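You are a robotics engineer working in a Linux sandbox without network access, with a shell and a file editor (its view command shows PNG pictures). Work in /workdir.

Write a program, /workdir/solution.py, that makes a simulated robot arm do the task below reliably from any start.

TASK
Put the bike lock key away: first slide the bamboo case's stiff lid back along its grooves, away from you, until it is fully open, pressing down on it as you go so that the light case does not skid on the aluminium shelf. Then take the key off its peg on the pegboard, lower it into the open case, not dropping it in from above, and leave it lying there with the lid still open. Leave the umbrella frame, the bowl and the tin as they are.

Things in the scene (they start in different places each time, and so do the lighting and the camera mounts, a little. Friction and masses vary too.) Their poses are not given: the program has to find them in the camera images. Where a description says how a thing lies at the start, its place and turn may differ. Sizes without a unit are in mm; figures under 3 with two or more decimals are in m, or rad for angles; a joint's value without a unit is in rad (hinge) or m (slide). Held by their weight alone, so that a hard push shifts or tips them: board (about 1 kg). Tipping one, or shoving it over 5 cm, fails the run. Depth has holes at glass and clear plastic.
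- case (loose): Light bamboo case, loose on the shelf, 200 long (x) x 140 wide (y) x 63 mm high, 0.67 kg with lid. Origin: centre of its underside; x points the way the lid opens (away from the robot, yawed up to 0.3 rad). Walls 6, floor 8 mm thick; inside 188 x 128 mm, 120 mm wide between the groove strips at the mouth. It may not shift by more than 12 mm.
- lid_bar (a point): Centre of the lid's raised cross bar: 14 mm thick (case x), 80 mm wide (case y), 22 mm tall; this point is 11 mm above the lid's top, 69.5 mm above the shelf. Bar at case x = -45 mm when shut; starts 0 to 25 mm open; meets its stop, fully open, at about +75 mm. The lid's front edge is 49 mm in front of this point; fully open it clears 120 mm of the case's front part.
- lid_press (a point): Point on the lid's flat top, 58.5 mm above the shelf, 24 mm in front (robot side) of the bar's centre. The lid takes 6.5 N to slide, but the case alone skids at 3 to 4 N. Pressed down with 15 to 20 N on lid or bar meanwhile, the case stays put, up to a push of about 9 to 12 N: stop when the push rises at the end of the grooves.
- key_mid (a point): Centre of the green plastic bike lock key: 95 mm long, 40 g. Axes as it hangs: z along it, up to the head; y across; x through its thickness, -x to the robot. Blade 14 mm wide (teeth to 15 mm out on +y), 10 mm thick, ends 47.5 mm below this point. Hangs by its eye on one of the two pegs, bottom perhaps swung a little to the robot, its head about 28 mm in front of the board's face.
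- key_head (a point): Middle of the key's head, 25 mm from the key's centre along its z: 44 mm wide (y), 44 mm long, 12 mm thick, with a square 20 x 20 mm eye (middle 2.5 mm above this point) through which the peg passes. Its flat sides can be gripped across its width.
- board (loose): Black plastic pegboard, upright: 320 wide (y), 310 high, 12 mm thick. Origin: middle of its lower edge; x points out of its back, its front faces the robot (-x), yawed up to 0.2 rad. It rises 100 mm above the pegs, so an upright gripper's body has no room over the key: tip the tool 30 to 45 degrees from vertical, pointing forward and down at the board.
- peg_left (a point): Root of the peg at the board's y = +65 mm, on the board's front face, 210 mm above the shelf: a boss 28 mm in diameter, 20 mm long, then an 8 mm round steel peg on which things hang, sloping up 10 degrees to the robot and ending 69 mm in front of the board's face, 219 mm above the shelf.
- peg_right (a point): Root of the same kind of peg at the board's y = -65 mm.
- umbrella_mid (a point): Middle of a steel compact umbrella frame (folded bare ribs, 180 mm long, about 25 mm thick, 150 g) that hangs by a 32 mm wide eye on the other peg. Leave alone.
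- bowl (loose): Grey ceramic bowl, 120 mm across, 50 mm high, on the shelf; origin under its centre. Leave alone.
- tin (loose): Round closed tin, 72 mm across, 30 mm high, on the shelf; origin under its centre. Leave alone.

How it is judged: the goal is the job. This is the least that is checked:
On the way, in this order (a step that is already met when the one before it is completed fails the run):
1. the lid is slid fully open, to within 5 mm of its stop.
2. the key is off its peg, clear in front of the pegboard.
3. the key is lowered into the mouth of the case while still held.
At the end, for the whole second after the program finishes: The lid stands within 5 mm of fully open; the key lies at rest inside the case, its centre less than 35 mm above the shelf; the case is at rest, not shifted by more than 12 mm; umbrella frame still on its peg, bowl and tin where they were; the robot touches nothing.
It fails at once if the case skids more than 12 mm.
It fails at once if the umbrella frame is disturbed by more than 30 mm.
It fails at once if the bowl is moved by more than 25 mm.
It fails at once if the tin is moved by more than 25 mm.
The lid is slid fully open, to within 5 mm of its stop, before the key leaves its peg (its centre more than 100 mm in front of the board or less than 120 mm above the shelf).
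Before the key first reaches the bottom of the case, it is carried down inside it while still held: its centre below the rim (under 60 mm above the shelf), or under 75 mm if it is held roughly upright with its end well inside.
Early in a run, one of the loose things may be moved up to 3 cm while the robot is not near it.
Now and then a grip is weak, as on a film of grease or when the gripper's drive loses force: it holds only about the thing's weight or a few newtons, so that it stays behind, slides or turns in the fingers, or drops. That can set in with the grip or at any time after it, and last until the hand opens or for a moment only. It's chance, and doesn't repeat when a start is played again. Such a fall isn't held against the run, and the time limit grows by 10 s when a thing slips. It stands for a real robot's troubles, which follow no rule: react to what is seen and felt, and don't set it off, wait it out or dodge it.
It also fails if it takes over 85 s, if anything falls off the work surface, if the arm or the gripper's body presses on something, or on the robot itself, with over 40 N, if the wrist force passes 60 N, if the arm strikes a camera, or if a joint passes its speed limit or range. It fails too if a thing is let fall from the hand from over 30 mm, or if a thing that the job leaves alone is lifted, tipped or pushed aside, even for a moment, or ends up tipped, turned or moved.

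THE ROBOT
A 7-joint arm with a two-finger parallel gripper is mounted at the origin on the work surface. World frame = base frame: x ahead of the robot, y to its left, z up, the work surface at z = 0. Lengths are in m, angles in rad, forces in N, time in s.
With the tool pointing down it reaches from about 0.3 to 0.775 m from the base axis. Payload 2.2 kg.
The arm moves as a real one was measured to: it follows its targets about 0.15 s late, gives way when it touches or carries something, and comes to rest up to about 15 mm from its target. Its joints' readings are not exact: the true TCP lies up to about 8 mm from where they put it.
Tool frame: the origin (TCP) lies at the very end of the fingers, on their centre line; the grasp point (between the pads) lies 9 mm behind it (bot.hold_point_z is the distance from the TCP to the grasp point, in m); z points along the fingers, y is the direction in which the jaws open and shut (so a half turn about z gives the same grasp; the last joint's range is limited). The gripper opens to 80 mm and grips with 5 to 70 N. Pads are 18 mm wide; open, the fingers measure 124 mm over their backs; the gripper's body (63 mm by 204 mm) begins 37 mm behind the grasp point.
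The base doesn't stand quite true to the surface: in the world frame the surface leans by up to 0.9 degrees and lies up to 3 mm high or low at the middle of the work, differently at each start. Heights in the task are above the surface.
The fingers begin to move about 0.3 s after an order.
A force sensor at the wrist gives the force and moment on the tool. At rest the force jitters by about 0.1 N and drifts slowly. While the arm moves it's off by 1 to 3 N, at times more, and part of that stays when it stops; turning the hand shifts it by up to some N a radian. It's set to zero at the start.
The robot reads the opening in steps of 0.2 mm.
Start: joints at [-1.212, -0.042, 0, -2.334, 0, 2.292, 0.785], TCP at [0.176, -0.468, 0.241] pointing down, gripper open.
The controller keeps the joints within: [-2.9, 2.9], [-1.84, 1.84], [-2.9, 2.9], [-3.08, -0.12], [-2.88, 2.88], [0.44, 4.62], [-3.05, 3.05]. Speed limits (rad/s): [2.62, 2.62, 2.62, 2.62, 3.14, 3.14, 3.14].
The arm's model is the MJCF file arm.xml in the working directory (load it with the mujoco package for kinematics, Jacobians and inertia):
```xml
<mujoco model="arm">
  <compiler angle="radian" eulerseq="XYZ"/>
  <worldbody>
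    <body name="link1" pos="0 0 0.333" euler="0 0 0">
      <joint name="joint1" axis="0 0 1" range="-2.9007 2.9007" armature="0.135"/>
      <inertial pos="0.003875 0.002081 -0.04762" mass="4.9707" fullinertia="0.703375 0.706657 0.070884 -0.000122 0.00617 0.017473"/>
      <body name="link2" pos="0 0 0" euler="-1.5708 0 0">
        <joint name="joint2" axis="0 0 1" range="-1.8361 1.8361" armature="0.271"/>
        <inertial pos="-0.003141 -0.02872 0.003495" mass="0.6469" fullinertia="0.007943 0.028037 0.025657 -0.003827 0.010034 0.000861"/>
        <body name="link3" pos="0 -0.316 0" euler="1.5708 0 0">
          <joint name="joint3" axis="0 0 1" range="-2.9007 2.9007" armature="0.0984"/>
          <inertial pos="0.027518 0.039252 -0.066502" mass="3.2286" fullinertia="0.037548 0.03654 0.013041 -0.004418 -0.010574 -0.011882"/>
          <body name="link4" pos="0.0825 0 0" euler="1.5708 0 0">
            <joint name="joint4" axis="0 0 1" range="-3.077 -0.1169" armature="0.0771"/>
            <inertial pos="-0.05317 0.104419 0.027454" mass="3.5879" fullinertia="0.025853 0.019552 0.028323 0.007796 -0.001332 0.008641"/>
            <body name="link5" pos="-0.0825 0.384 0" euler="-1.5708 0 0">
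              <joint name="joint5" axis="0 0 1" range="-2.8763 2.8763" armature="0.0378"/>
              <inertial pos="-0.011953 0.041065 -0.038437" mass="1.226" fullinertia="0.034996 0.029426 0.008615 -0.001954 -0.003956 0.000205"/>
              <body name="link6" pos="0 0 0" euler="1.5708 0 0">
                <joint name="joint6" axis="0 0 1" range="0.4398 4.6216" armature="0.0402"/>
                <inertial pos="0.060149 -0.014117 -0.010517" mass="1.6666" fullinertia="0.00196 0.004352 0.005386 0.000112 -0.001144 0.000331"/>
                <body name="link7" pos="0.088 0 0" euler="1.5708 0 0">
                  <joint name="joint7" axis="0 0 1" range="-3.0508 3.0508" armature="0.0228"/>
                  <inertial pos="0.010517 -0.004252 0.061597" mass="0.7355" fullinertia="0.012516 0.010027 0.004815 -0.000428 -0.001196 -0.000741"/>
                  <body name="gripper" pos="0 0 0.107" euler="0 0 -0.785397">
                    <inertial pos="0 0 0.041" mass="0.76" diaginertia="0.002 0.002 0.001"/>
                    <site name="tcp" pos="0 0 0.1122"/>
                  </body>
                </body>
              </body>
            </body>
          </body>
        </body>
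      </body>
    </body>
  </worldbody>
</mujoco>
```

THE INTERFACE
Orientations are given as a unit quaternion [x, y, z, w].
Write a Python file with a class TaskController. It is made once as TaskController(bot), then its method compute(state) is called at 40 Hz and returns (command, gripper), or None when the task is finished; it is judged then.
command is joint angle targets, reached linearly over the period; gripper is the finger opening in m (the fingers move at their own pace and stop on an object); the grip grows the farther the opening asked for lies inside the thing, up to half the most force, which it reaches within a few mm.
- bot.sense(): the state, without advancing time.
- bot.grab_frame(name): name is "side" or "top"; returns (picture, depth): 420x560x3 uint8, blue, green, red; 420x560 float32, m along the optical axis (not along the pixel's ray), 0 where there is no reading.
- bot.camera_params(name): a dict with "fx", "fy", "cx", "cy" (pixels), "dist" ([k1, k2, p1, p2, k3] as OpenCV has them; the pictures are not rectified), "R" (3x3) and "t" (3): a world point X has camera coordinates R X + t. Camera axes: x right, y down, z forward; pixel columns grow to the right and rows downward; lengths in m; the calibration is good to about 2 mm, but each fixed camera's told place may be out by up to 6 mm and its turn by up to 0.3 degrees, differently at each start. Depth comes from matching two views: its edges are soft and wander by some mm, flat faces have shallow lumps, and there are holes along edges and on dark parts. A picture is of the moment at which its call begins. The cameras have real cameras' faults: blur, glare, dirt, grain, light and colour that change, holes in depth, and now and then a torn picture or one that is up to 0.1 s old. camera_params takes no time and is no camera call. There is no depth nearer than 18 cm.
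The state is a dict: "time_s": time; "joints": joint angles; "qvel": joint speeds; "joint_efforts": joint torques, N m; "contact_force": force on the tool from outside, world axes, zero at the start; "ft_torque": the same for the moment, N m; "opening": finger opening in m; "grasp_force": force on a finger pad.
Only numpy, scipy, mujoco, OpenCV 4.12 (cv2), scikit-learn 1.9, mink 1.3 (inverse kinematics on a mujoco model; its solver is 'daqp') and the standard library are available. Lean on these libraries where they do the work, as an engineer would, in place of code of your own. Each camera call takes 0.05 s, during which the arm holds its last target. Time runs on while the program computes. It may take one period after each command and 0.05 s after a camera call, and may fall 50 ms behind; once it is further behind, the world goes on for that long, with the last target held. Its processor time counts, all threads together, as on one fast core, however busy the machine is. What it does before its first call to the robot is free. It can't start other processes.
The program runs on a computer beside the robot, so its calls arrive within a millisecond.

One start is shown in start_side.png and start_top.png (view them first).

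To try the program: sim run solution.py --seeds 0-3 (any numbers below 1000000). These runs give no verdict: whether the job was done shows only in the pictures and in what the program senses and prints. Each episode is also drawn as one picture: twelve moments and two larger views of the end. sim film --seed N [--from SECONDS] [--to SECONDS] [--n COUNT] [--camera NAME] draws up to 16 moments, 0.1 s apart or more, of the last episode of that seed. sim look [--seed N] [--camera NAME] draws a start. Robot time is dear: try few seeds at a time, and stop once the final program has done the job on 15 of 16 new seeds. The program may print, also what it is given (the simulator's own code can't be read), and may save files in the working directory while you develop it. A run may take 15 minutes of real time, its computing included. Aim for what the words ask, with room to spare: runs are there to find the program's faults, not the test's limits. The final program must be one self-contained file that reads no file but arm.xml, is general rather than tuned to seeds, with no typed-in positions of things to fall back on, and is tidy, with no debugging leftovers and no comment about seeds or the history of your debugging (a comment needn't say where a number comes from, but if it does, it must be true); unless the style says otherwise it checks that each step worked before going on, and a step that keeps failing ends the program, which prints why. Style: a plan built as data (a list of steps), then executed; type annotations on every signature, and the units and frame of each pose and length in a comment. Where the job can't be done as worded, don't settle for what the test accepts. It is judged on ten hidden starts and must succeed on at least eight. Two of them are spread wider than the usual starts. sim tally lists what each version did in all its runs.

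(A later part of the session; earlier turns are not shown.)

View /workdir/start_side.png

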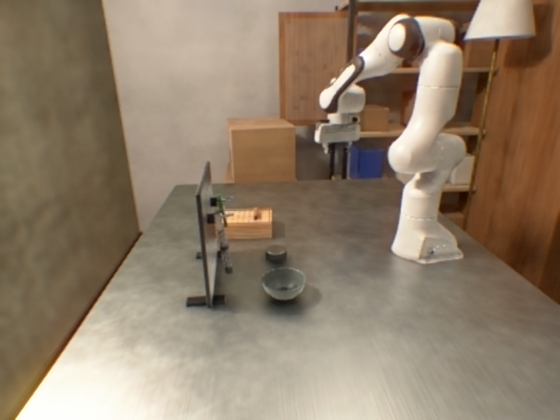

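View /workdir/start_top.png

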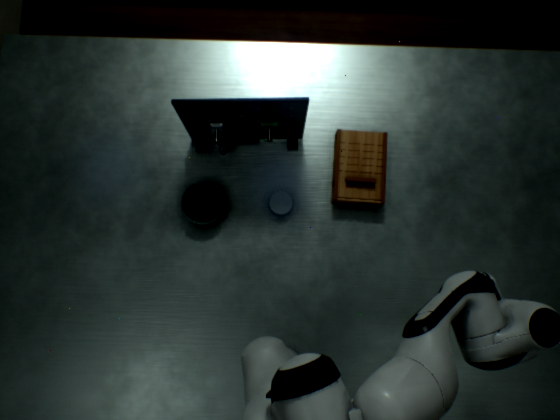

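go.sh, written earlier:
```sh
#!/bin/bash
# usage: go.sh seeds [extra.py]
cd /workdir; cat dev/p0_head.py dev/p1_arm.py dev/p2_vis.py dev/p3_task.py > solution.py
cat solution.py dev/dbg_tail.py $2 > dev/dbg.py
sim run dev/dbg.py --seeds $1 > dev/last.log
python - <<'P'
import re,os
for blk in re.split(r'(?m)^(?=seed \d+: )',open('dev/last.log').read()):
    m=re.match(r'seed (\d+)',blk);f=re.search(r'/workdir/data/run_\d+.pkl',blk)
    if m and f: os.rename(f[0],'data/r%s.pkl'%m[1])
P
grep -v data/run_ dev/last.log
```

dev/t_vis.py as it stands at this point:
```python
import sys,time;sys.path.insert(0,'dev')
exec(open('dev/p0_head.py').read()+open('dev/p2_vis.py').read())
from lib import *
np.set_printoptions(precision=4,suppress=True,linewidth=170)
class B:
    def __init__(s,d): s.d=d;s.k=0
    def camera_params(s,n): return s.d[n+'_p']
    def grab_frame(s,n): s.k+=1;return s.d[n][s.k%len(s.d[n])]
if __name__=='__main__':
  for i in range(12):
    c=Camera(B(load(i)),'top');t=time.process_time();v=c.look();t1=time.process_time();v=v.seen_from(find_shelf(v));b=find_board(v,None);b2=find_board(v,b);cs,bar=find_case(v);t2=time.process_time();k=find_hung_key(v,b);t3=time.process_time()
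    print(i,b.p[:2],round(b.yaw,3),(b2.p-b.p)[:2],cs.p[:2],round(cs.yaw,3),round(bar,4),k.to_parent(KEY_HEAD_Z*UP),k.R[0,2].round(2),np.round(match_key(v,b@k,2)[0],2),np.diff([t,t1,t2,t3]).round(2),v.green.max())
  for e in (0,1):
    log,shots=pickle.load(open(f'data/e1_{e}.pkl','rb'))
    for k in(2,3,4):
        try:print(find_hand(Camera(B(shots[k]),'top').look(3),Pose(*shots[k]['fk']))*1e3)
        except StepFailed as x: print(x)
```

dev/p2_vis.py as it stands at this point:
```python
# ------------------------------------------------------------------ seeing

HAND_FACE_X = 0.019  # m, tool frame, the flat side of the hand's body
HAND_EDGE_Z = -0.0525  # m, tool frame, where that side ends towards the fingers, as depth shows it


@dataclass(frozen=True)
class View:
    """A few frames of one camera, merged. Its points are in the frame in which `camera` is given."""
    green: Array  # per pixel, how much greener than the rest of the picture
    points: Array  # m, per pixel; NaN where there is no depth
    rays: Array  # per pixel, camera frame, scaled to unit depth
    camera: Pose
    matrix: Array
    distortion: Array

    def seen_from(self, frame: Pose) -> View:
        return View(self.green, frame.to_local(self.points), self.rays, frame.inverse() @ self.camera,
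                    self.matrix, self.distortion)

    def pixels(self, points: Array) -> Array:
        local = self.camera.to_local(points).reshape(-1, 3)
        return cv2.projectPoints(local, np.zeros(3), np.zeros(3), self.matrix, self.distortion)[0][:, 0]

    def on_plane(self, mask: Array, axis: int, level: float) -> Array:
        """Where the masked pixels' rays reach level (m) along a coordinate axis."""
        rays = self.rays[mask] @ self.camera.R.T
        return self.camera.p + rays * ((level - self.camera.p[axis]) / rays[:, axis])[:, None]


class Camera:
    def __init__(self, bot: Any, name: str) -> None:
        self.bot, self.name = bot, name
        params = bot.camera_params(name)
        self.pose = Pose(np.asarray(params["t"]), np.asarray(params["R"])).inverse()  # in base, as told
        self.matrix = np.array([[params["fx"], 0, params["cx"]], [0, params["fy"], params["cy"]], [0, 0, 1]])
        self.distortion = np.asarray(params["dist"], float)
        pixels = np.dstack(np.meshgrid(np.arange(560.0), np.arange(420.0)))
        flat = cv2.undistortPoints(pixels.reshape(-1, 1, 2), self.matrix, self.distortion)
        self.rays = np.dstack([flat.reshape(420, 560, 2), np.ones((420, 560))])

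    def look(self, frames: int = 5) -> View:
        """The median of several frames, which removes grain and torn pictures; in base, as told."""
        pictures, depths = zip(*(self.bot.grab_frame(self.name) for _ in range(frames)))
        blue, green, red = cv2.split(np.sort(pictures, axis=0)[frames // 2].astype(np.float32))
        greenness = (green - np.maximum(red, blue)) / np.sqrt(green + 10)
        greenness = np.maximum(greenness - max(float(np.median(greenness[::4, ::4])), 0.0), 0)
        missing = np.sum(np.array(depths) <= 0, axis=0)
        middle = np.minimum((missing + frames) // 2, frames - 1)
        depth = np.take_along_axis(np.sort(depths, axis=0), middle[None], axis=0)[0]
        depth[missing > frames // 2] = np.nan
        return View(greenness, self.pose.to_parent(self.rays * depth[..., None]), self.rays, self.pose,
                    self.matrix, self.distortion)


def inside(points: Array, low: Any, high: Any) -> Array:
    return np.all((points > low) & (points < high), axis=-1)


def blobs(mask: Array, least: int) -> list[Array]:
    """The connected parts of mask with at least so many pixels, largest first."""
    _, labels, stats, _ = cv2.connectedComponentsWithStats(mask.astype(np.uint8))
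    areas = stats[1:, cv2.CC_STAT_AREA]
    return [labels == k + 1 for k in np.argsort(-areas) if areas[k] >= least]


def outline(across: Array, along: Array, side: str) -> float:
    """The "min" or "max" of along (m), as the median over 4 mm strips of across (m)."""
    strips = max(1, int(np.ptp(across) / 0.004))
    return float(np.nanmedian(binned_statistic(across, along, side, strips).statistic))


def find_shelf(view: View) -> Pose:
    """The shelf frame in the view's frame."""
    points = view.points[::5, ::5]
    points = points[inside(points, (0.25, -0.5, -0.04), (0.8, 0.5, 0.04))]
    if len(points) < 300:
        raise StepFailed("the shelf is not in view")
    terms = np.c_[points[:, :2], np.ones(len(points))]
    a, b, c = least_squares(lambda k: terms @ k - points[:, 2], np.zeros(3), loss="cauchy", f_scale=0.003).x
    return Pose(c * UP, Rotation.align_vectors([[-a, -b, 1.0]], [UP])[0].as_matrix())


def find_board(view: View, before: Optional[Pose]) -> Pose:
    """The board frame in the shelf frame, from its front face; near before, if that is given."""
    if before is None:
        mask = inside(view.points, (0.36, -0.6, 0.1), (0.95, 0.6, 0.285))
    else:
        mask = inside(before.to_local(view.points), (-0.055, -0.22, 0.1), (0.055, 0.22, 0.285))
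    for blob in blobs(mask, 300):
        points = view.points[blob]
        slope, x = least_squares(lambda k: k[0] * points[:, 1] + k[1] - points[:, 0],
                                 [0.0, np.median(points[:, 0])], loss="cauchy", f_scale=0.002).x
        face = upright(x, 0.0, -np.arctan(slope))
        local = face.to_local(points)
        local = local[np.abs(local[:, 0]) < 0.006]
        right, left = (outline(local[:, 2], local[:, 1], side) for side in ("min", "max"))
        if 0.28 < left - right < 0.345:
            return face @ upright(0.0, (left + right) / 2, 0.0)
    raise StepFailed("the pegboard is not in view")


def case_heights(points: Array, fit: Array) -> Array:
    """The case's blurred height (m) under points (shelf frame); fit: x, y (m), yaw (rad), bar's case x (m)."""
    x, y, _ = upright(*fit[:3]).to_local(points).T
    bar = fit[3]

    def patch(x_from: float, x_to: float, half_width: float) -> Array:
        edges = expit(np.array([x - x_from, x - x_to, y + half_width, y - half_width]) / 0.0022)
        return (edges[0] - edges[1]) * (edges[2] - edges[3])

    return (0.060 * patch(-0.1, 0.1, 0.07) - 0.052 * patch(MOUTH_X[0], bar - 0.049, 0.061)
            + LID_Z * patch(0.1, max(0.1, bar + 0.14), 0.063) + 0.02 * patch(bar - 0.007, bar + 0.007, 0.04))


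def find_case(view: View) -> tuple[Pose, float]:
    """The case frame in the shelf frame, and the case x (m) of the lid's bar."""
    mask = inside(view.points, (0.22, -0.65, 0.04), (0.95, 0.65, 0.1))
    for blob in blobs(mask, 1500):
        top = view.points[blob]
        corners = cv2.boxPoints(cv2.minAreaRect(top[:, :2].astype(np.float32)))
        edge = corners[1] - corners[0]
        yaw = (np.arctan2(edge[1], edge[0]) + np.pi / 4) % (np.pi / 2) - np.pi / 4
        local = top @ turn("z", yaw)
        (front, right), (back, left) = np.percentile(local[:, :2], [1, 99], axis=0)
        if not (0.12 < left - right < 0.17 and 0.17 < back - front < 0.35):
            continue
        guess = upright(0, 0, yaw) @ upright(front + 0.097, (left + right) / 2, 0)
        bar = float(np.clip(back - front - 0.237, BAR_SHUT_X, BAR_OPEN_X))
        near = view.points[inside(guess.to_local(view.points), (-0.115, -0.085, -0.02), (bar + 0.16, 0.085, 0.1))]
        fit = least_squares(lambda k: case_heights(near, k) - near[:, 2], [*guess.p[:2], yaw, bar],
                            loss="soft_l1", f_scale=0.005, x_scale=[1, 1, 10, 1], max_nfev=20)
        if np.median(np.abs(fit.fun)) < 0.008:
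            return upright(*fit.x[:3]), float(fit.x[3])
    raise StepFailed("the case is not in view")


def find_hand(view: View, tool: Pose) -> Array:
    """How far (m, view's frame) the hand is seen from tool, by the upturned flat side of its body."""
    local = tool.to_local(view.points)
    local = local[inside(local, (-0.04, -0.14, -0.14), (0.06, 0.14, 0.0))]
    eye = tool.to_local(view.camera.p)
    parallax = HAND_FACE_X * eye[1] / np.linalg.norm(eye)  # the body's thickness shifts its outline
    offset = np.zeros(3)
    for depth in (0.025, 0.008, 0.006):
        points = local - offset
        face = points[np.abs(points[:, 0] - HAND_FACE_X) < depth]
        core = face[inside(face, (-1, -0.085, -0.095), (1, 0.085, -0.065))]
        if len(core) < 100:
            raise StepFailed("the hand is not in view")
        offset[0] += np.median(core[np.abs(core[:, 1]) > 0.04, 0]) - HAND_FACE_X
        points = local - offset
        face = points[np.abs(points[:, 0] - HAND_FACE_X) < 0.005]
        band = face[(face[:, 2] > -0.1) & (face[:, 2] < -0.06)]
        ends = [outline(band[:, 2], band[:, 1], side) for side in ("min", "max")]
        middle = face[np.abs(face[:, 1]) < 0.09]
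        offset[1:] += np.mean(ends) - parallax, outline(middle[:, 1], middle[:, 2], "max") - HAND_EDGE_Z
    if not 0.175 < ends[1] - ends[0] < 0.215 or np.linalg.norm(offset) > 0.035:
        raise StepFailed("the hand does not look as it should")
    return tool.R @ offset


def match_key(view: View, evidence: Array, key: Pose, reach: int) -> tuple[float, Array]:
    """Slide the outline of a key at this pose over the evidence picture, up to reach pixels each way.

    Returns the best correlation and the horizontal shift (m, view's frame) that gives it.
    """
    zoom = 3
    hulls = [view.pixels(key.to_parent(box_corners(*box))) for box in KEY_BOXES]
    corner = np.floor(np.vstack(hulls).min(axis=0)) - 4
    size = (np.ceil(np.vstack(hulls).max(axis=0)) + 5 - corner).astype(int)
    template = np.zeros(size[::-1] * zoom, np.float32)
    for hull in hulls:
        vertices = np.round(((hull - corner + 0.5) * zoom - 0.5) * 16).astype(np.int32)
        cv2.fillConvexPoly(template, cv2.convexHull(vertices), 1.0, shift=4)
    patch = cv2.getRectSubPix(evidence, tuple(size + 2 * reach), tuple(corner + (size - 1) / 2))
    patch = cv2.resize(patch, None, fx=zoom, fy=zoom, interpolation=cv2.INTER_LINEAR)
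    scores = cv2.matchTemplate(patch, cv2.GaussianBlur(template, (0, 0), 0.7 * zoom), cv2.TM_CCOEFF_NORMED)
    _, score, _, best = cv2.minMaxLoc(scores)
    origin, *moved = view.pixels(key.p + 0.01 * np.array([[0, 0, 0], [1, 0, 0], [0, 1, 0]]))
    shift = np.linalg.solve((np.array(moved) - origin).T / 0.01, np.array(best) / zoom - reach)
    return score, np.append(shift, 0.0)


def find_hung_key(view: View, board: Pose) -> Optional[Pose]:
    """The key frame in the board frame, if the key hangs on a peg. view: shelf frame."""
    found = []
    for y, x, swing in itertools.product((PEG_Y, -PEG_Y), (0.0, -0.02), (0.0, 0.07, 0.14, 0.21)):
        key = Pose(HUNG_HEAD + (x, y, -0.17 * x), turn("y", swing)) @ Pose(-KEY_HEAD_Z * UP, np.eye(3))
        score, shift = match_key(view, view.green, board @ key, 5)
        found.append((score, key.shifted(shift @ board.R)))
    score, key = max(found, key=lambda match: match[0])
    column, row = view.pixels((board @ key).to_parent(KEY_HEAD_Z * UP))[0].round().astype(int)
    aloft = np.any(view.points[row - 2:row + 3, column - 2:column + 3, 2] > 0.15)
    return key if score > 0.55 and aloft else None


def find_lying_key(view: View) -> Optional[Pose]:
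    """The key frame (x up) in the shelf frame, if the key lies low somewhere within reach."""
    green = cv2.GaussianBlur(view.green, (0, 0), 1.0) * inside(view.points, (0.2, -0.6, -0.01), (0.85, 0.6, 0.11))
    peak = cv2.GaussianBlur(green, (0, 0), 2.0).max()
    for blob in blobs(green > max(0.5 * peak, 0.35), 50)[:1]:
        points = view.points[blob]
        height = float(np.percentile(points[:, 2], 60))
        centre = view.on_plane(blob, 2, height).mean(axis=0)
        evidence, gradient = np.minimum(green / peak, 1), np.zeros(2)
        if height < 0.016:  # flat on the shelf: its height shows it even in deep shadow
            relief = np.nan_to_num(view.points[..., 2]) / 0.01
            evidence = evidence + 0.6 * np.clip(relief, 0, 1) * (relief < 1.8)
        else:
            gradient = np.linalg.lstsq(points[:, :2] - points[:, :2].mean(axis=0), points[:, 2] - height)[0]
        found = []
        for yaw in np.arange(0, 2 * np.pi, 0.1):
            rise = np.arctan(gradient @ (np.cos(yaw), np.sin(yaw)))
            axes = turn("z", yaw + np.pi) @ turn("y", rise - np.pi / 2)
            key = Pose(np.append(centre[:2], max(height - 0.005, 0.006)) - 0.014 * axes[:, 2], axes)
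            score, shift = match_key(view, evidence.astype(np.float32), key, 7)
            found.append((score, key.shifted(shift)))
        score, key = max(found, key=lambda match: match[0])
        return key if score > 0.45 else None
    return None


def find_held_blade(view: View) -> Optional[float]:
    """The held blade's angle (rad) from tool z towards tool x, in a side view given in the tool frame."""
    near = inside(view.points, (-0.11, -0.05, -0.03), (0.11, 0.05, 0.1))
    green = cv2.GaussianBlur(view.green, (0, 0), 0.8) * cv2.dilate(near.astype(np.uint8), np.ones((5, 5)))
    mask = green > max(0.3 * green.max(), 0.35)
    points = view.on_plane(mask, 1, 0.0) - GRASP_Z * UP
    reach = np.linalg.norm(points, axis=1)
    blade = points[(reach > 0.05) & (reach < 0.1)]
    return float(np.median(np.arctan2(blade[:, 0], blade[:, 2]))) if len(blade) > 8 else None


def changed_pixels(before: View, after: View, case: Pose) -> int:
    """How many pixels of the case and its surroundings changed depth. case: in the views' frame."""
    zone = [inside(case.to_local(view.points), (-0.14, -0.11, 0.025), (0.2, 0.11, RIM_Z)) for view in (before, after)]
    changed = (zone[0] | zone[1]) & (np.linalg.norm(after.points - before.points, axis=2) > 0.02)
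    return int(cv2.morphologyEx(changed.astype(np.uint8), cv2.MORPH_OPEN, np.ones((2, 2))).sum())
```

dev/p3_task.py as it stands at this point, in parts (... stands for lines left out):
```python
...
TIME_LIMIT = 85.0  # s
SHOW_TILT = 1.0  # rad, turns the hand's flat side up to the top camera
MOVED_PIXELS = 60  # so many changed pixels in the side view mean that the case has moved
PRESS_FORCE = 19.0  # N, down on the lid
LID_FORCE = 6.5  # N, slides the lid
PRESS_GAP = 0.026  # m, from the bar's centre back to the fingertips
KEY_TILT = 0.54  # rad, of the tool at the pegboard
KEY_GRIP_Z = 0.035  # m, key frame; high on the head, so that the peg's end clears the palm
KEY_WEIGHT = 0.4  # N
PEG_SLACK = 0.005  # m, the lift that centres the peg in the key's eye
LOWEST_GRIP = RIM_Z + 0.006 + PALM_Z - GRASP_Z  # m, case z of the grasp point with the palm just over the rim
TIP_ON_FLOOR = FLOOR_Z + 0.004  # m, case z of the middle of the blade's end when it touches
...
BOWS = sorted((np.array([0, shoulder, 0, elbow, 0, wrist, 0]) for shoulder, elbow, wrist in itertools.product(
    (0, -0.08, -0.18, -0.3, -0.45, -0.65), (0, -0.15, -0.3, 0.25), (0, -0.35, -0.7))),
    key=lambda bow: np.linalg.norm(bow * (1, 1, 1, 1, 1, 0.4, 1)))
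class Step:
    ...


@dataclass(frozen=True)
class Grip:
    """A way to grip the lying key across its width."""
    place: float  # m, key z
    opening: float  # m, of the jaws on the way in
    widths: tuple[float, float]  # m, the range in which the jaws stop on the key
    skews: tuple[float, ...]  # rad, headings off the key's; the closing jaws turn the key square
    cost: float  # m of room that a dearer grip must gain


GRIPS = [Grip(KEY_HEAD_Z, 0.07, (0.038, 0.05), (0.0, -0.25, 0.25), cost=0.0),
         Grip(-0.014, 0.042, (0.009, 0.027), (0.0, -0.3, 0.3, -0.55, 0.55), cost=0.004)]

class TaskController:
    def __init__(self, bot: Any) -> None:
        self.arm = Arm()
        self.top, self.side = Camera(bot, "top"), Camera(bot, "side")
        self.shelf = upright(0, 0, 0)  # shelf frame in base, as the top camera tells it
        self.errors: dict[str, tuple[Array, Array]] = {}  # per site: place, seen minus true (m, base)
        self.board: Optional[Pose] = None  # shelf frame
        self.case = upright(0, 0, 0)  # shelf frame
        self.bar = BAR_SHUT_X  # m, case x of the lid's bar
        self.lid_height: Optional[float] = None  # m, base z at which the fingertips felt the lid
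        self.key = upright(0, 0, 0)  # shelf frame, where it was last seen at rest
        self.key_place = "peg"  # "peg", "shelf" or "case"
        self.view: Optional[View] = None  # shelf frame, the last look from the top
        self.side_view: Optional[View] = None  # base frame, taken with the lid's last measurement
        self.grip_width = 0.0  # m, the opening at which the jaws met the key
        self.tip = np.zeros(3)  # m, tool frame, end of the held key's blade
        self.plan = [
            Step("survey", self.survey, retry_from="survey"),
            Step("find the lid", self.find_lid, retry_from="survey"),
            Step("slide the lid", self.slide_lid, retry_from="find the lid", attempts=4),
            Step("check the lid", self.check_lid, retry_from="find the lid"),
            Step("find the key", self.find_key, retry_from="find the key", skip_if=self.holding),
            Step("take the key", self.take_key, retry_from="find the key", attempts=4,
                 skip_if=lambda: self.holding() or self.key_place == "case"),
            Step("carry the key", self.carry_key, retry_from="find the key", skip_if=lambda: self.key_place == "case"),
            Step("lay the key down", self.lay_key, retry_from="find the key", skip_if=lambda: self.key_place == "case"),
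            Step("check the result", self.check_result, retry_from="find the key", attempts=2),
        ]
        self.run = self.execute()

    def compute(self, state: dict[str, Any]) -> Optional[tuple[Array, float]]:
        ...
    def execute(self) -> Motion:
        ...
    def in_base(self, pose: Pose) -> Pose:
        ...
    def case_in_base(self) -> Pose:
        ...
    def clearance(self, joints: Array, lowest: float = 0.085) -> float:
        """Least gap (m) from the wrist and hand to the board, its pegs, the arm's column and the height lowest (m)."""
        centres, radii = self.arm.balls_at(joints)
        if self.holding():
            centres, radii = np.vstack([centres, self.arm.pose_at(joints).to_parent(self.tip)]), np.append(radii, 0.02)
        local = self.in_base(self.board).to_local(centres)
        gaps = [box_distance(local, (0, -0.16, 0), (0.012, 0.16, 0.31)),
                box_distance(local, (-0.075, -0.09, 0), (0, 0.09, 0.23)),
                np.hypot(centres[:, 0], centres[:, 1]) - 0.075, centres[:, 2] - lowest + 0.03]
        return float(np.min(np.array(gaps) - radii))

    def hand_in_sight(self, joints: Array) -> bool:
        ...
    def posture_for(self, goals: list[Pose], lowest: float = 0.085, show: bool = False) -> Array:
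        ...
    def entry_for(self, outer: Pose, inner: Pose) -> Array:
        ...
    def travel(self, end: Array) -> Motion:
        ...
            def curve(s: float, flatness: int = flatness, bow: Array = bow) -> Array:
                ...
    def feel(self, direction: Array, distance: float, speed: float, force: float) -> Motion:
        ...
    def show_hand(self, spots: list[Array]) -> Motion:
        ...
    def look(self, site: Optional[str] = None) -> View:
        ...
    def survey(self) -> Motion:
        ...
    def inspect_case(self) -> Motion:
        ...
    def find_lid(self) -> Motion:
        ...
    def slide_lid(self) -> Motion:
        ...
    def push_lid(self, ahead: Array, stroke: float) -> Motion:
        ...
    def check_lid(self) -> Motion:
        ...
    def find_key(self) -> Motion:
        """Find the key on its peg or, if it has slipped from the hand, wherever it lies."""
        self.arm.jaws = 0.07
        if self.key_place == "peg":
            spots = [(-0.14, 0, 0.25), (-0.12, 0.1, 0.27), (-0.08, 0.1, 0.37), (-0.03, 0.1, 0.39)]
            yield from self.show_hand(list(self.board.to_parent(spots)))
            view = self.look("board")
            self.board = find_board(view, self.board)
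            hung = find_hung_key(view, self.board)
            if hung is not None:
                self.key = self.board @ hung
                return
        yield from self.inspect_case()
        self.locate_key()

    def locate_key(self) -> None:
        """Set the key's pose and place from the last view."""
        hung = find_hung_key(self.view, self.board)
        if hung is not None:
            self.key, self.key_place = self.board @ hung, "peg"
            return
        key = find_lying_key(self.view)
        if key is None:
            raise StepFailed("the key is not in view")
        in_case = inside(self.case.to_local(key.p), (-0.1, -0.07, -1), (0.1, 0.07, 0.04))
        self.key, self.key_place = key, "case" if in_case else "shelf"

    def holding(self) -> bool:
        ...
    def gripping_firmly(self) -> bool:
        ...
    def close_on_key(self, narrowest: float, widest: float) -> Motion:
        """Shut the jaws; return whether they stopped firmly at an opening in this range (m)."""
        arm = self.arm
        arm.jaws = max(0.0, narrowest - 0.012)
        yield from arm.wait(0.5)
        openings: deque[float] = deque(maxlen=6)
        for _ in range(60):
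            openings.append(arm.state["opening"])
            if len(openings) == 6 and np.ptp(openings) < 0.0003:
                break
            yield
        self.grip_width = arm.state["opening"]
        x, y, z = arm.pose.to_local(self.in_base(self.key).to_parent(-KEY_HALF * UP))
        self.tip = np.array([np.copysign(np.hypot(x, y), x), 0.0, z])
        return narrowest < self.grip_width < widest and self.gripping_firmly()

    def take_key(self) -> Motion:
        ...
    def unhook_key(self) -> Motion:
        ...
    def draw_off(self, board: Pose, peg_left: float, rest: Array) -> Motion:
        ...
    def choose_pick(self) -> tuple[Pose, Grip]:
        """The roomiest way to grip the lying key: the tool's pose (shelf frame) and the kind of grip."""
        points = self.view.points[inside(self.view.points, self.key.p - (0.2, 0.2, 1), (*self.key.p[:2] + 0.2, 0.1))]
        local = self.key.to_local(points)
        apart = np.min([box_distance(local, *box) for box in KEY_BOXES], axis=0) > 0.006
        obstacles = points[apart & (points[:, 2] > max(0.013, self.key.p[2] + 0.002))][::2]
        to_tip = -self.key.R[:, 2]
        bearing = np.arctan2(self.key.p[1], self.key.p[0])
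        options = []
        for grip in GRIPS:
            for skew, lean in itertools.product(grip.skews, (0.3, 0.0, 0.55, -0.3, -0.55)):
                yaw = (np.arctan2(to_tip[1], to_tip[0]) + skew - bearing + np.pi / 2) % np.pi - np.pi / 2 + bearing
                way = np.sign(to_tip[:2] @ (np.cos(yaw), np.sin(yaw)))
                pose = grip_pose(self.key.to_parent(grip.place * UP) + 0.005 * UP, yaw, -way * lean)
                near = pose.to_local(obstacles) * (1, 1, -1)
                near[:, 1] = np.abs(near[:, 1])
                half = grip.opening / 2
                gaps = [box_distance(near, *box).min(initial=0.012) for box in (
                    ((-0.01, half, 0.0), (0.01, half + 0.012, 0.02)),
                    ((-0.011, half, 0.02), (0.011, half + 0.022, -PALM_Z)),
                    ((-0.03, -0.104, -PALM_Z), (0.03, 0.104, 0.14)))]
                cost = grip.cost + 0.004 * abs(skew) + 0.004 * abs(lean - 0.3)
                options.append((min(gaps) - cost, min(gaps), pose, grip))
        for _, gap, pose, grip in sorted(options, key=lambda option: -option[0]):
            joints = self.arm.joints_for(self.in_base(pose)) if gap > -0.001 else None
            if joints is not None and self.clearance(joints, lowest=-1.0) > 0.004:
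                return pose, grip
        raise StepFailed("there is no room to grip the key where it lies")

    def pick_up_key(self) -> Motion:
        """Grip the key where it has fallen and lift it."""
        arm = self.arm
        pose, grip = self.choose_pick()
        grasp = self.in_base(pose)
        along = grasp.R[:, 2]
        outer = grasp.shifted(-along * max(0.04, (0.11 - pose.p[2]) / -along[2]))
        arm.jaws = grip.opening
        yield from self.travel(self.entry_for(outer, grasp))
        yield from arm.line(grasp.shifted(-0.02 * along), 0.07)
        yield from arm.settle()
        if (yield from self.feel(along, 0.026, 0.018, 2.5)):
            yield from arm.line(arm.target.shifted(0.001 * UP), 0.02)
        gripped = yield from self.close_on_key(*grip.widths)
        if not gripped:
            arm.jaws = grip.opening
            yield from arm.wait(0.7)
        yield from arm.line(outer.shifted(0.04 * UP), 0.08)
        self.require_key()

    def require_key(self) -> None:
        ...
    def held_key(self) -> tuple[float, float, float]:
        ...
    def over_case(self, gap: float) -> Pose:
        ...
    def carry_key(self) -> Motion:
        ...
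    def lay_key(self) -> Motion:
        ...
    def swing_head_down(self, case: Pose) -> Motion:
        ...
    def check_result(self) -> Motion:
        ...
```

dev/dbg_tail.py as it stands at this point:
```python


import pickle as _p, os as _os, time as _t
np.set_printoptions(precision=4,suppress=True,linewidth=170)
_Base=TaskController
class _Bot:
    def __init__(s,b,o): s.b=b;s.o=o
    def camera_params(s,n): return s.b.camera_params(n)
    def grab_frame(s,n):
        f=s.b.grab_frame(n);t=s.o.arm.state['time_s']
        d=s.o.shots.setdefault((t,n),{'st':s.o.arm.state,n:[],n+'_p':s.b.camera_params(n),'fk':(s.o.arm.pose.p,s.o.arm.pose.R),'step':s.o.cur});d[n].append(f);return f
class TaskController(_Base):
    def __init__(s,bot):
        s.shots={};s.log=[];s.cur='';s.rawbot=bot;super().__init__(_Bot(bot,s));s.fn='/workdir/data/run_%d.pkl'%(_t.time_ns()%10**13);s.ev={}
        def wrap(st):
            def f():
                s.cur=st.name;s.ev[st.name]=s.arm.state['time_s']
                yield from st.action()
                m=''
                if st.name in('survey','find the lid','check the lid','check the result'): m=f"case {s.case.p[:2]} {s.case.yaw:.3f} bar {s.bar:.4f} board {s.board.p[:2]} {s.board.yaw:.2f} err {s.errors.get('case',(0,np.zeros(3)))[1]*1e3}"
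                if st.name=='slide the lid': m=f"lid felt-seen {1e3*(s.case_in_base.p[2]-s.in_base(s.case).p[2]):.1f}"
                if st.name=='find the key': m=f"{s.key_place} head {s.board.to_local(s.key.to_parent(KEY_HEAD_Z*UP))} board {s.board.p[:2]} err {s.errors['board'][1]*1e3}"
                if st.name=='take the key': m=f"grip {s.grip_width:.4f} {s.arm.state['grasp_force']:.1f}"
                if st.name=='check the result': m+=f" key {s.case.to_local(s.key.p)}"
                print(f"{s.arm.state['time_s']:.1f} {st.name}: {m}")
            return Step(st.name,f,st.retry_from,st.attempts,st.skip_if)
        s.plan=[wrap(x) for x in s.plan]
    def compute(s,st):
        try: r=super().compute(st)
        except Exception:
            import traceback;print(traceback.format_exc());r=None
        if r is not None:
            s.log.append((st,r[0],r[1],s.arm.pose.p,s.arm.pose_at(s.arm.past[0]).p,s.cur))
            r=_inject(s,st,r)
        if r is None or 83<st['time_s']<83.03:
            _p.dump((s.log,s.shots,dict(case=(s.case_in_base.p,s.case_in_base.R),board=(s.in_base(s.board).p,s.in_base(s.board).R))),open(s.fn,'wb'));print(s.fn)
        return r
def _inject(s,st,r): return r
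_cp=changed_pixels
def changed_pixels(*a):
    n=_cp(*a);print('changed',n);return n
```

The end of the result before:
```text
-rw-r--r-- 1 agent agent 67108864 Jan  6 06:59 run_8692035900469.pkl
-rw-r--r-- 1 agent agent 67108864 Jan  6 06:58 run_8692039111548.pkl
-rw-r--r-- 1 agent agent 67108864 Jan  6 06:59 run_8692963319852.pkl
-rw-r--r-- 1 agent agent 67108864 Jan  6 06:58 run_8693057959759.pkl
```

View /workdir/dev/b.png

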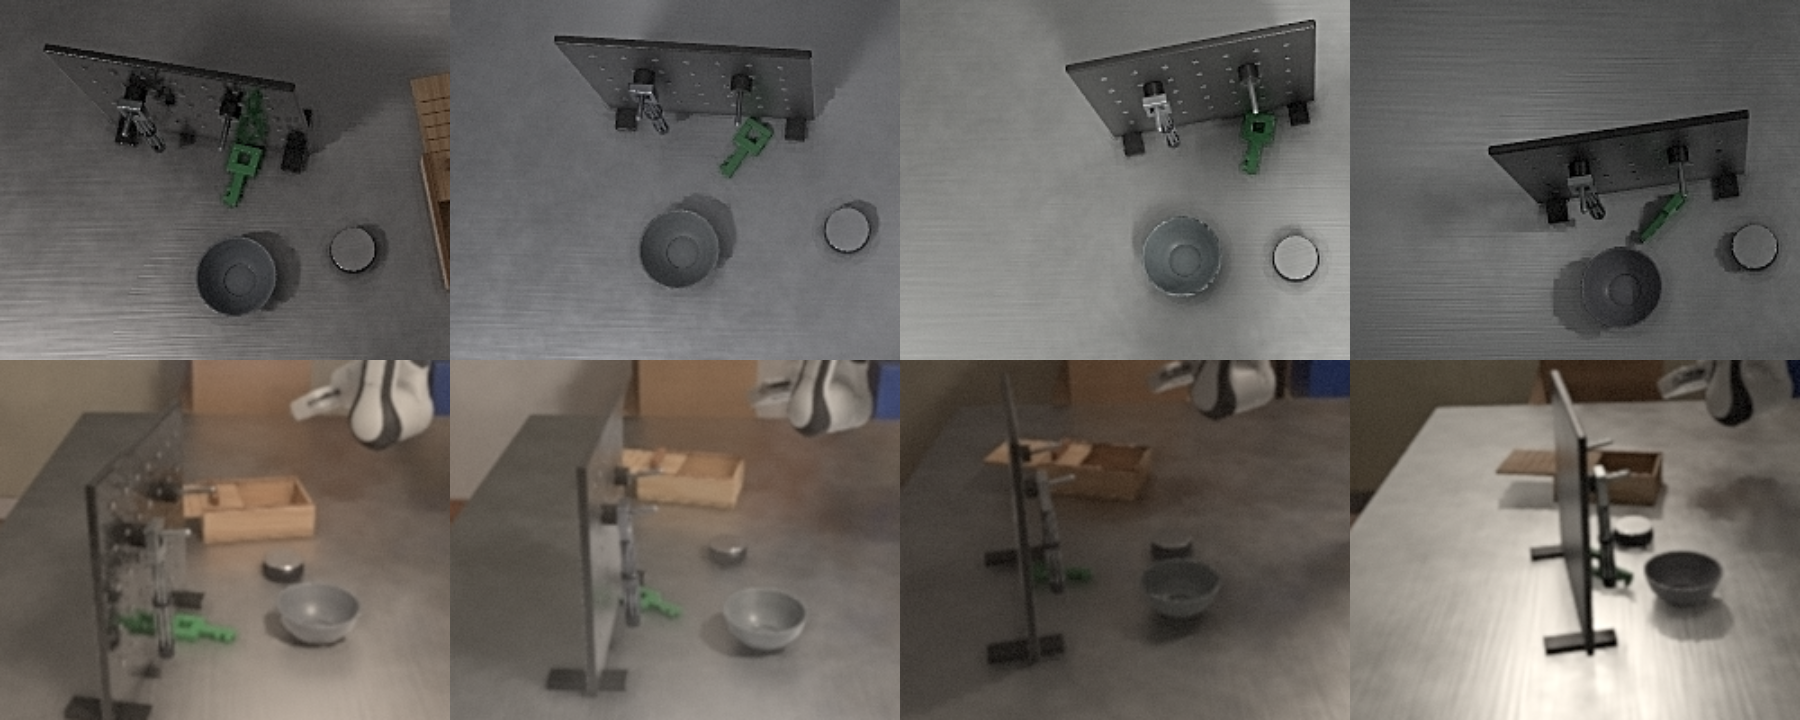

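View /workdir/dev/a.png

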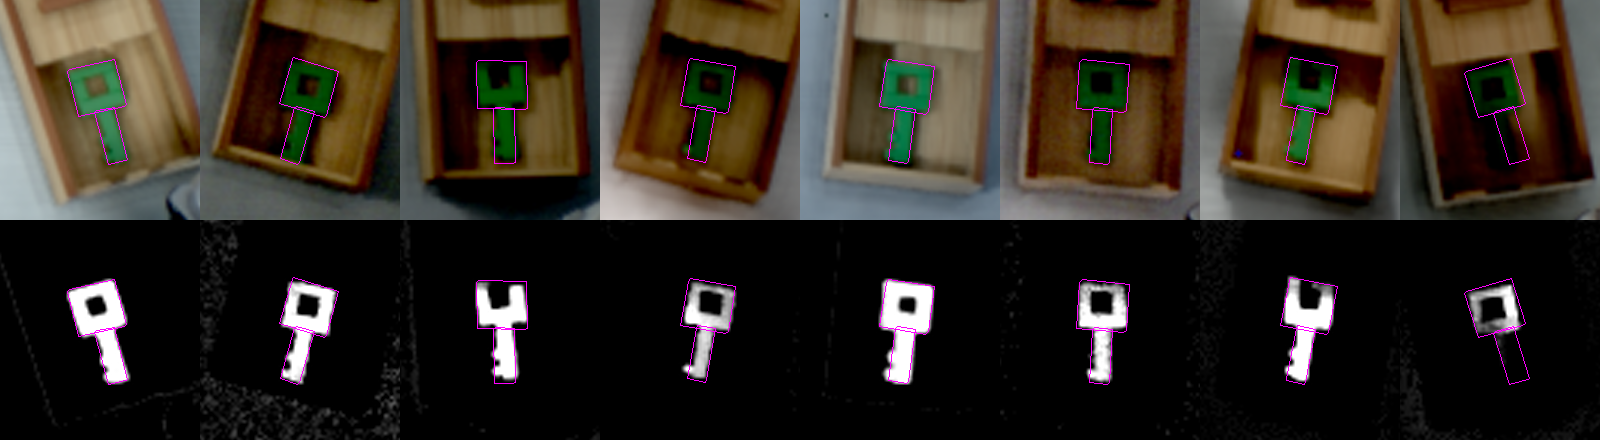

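```bash
cd /workdir; python - <<'E'
s=open('dev/p2_vis.py').read()
s=s.replace("def find_lying_key(view: View)","def find_lying_key(view: View, board: Pose)")
s=s.replace('''    green = cv2.GaussianBlur(view.green, (0, 0), 1.0) * inside(view.points, (0.2, -0.6, -0.01), (0.85, 0.6, 0.11))
''','''    mirror = inside(board.to_local(view.points), (-0.008, -0.17, 0.018), (0.02, 0.17, 1.0))  # the glossy face
    low = inside(view.points, (0.2, -0.6, -0.01), (0.85, 0.6, 0.11))
    green = cv2.GaussianBlur(view.green, (0, 0), 1.0) * (low & ~mirror)
''').replace("The key frame (x up) in","The key frame in")
s=s.replace("evidence, gradient = np.minimum(green / peak, 1), np.zeros(2)","evidence, gradient, rolls = np.minimum(green / peak, 1), np.zeros(2), (0.0,)")
s=s.replace('''        else:
            gradient''','''        else:  # on its edge, or on or against something
            rolls = (0.0, np.pi / 2)
            gradient''')
s=s.replace("for yaw in np.arange(0, 2 * np.pi, 0.1):","for yaw, roll in itertools.product(np.arange(0, 2 * np.pi, 0.1), rolls):").replace('''turn("y", rise - np.pi / 2)
''','''turn("y", rise - np.pi / 2) @ turn("z", roll)
''')
open('dev/p2_vis.py','w').write(s)
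s=open('dev/p3_task.py').read()
s=s.replace("find_lying_key(self.view)","find_lying_key(self.view, self.board)")
s=s.replace("    widths: tuple[float, float]  # m, the range in which the jaws stop on the key\n","")
a=s.index("GRIPS = [");b=s.index("class TaskController")
s=s[:a]+'''GRIPS = [Grip(KEY_HEAD_Z, 0.07, (0.0, -0.25, 0.25), cost=0.0),
         Grip(-0.014, 0.044, (0.0, -0.3, 0.3, -0.55, 0.55), cost=0.003),
         Grip(-0.032, 0.044, (0.0, -0.3, 0.3, -0.55, 0.55), cost=0.004)]


'''+s[b:]
s=s.replace('''                box_distance(local, (-0.075, -0.09, 0), (0, 0.09, 0.23)),
''','''                box_distance(local, (-0.075, -0.09, 0.12), (0, 0.09, 0.23)),
                box_distance(local, (-0.075, self.umbrella_y - 0.025, 0), (0, self.umbrella_y + 0.025, 0.23)),
''').replace("the board, its pegs, the arm's column and the height lowest (m).","the board, what hangs on it, the column and the height lowest (m).")
s=s.replace("        self.case = upright(0, 0, 0)  # shelf frame\n","        self.umbrella_y = 0.0  # m, board frame; known once the key has been seen on the other peg\n        self.case = upright(0, 0, 0)  # shelf frame\n")
s=s.replace('''                self.key = self.board @ hung
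                return''','''                self.key, self.umbrella_y = self.board @ hung, -np.copysign(PEG_Y, hung.p[1])
                return''')
s=s.replace('''        x, y, z = arm.pose.to_local(self.in_base(self.key).to_parent(-KEY_HALF * UP))
''','''        ends = arm.pose.to_local(self.in_base(self.key).to_parent([-KEY_HALF * UP, KEY_HALF * UP]))
        x, y, z = ends[np.argmax(np.linalg.norm(ends, axis=1))]
''').replace("# m, tool frame, end of the held key's blade","# m, tool frame, the held key's far end")
a=s.index("        points = self.view.points[inside(self.view.points, self.key.p");b=s.index("        bearing = np.arctan2(self.key.p[1]")
s=s[:a]+'''        view = self.view
        around = inside(view.points, (*self.key.p[:2] - 0.2, max(0.013, self.key.p[2])), (*self.key.p[:2] + 0.2, 0.1))
        own = np.zeros(around.shape, np.uint8)
        for box in KEY_BOXES:
            corners = view.pixels(self.key.to_parent(box_corners(*box))).round().astype(np.int32)
            cv2.fillConvexPoly(own, cv2.convexHull(corners), 1)
        obstacles = view.points[around & (cv2.dilate(own, np.ones((7, 7))) == 0)][::2]
'''+s[b:]
s=s.replace("        for grip in GRIPS:\n","        for grip in GRIPS:\n            to_tip = -np.sign(grip.place) * self.key.R[:, 2]\n").replace("(0.3, 0.0, 0.55, -0.3, -0.55)","(0.3, 0.0, 0.5, 0.65)")
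s=s.replace("self.close_on_key(*grip.widths)","self.close_on_key(0.007, KEY_WIDTH + 0.008)").replace("(0.11 - pose.p[2])","(0.12 - pose.p[2])")
s=s.replace("yield from arm.line(outer.shifted(0.04 * UP), 0.08)","yield from arm.line(outer.shifted(-0.03 * along), 0.08)")
open('dev/p3_task.py','w').write(s)
s=open('dev/dbg_tail.py').read()
s=s.replace("_p.dump((s.log,s.shots,","[_p.dump(kv,open(s.fn+'.%02d'%i,'wb')) for i,kv in enumerate(s.shots.items())];_p.dump((s.log,{},")
open('dev/dbg_tail.py','w').write(s)
s=open('dev/go.sh').read()
s=s.replace("    if m and f: os.rename(f[0],'data/r%s.pkl'%m[1])","""    if m and f:
        import pickle,glob
        a,_,c=pickle.load(open(f[0],'rb'));pickle.dump((a,dict(pickle.load(open(g,'rb')) for g in sorted(glob.glob(f[0]+'.*'))),c),open('data/r%s.pkl'%m[1],'wb'))
        for g in glob.glob(f[0]+'*'): os.remove(g)""")
open('dev/go.sh','w').write(s)
E
sed -i 's/^_k=.*/_k=0/' dev/inj_drop.py; df -h . | tail -1; dev/go.sh 9,10,12 dev/inj_drop.py
```

```text
/dev/vda        252G  3.2G   78G   4% /
seed 9: ran (43.08 s, 1.5 s of it while the program computed)
  peaks (forces smoothed over 0.04 s; joint_speed as a share of its limit): {'wrist_N': 21.73, 'joint_speed': 0.56}
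  printed:
    0.0 survey: case [ 0.4869 -0.1192] 0.167 bar -0.0255 board [0.623  0.2858] -0.19 err [0. 0. 0.]
    2.5 find the lid: case [ 0.4869 -0.1192] 0.163 bar -0.0248 board [0.6233 0.2854] -0.20 err [-1.8337  2.2044 -0.3657]
    changed 0
    12.5 slide the lid: lid felt-seen 1.2
    14.5 check the lid: case [ 0.4865 -0.1195] 0.163 bar 0.0806 board [0.6234 0.2851] -0.20 err [-0.8505  2.04   -0.7726]
    17.4 find the key: peg head [-0.0286 -0.0616  0.203 ] board [0.6234 0.286 ] err [ 4.4169 -3.3423 -2.9695]
    24.4 s: 'take the key' failed: the grip on the key did not hold
    26.1 find the key: peg head [-0.0277 -0.0615  0.203 ] board [0.6234 0.2858] err [ 4.1512 -3.4473 -2.0257]
    INJECT 32.4667
    35.0 s: 'take the key' failed: the grip on the key did not hold
    39.6 find the key: shelf head [-0.0397 -0.0322  0.0198] board [0.6238 0.287 ] err [ 4.7127 -2.0189 -3.118 ]
    39.6 s: 'take the key' failed: there is no room to grip the key where it lies
    41.2 find the key: shelf head [-0.0393 -0.0328  0.0191] board [0.6238 0.2865] err [ 4.7127 -2.0189 -3.118 ]
    41.2 s: 'take the key' failed: there is no room to grip the key where it lies
    Giving up: 'take the key' failed 4 times.
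seed 10: ran (36.81 s, 1.81 s of it while the program computed)
  peaks (forces smoothed over 0.04 s; joint_speed as a share of its limit): {'wrist_N': 22.01, 'joint_speed': 0.55}
  printed:
    0.0 survey: case [ 0.4934 -0.301 ] -0.183 bar -0.0304 board [0.6139 0.2094] -0.03 err [0. 0. 0.]
    2.4 find the lid: case [ 0.4936 -0.3009] -0.196 bar -0.0305 board [0.6132 0.2094] -0.03 err [ -8.0868   1.6617 -10.489 ]
    changed 0
    13.6 slide the lid: lid felt-seen 2.0
    15.6 check the lid: case [ 0.4933 -0.3026] -0.207 bar 0.0799 board [0.6131 0.209 ] -0.04 err [-8.6603  1.4471 -9.7832]
    18.8 find the key: peg head [-0.0298 -0.0643  0.203 ] board [0.6135 0.2089] err [-0.3982 -4.3727 -9.8002]
    INJECT 24.5417
    27.1 s: 'take the key' failed: the grip on the key did not hold
    31.6 find the key: shelf head [-0.0325 -0.0645  0.006 ] board [0.6139 0.2091] err [-0.5424 -4.5923 -8.4556]
    31.6 s: 'take the key' failed: there is no room to grip the key where it lies
    33.2 find the key: shelf head [-0.0331 -0.064   0.006 ] board [0.6135 0.209 ] err [-0.5424 -4.5923 -8.4556]
    33.2 s: 'take the key' failed: there is no room to grip the key where it lies
    34.8 find the key: shelf head [-0.0329 -0.0652  0.006 ] board [0.6137 0.2096] err [-0.5424 -4.5923 -8.4556]
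    34.8 s: 'take the key' failed: there is no room to grip the key where it lies
    Giving up: 'take the key' failed 4 times.
seed 12: ran (36.18 s, 1.58 s of it while the program computed)
  peaks (forces smoothed over 0.04 s; joint_speed as a share of its limit): {'wrist_N': 22.51, 'joint_speed': 0.55}
  printed:
    0.0 survey: case [ 0.4714 -0.2286] -0.215 bar -0.0361 board [0.5237 0.1618] 0.15 err [0. 0. 0.]
    2.6 find the lid: case [ 0.4707 -0.2284] -0.206 bar -0.0353 board [0.5228 0.1639] 0.15 err [-6.7276  5.3714 -6.2417]
    changed 0
    13.6 slide the lid: lid felt-seen -0.1
    15.6 check the lid: case [ 0.471  -0.2299] -0.194 bar 0.0771 board [0.5237 0.1631] 0.15 err [-5.4726  3.9752 -7.335 ]
    18.7 find the key: peg head [-0.0285 -0.0683  0.203 ] board [0.5234 0.1636] err [-0.408  -2.0697 -5.9483]
    INJECT 24.3083
    26.9 s: 'take the key' failed: the grip on the key did not hold
    31.2 find the key: shelf head [-0.0287 -0.0364  0.0218] board [0.5234 0.1633] err [ 0.1576 -1.891  -6.138 ]
    31.2 s: 'take the key' failed: there is no room to grip the key where it lies
    32.8 find the key: shelf head [-0.0283 -0.037   0.0211] board [0.5234 0.1637] err [ 0.1576 -1.891  -6.138 ]
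    32.8 s: 'take the key' failed: there is no room to grip the key where it lies
    34.3 find the key: shelf head [-0.0286 -0.0379  0.0232] board [0.5233 0.1646] err [ 0.1576 -1.891  -6.138 ]
    34.3 s: 'take the key' failed: there is no room to grip the key where it lies
    Giving up: 'take the key' failed 4 times.
seed 9 drawn, picture: /workdir/pics/film_35_9.png
seed 10 drawn, picture: /workdir/pics/film_35_10.png
seed 12 drawn, picture: /workdir/pics/film_35_12.png
3 run
```

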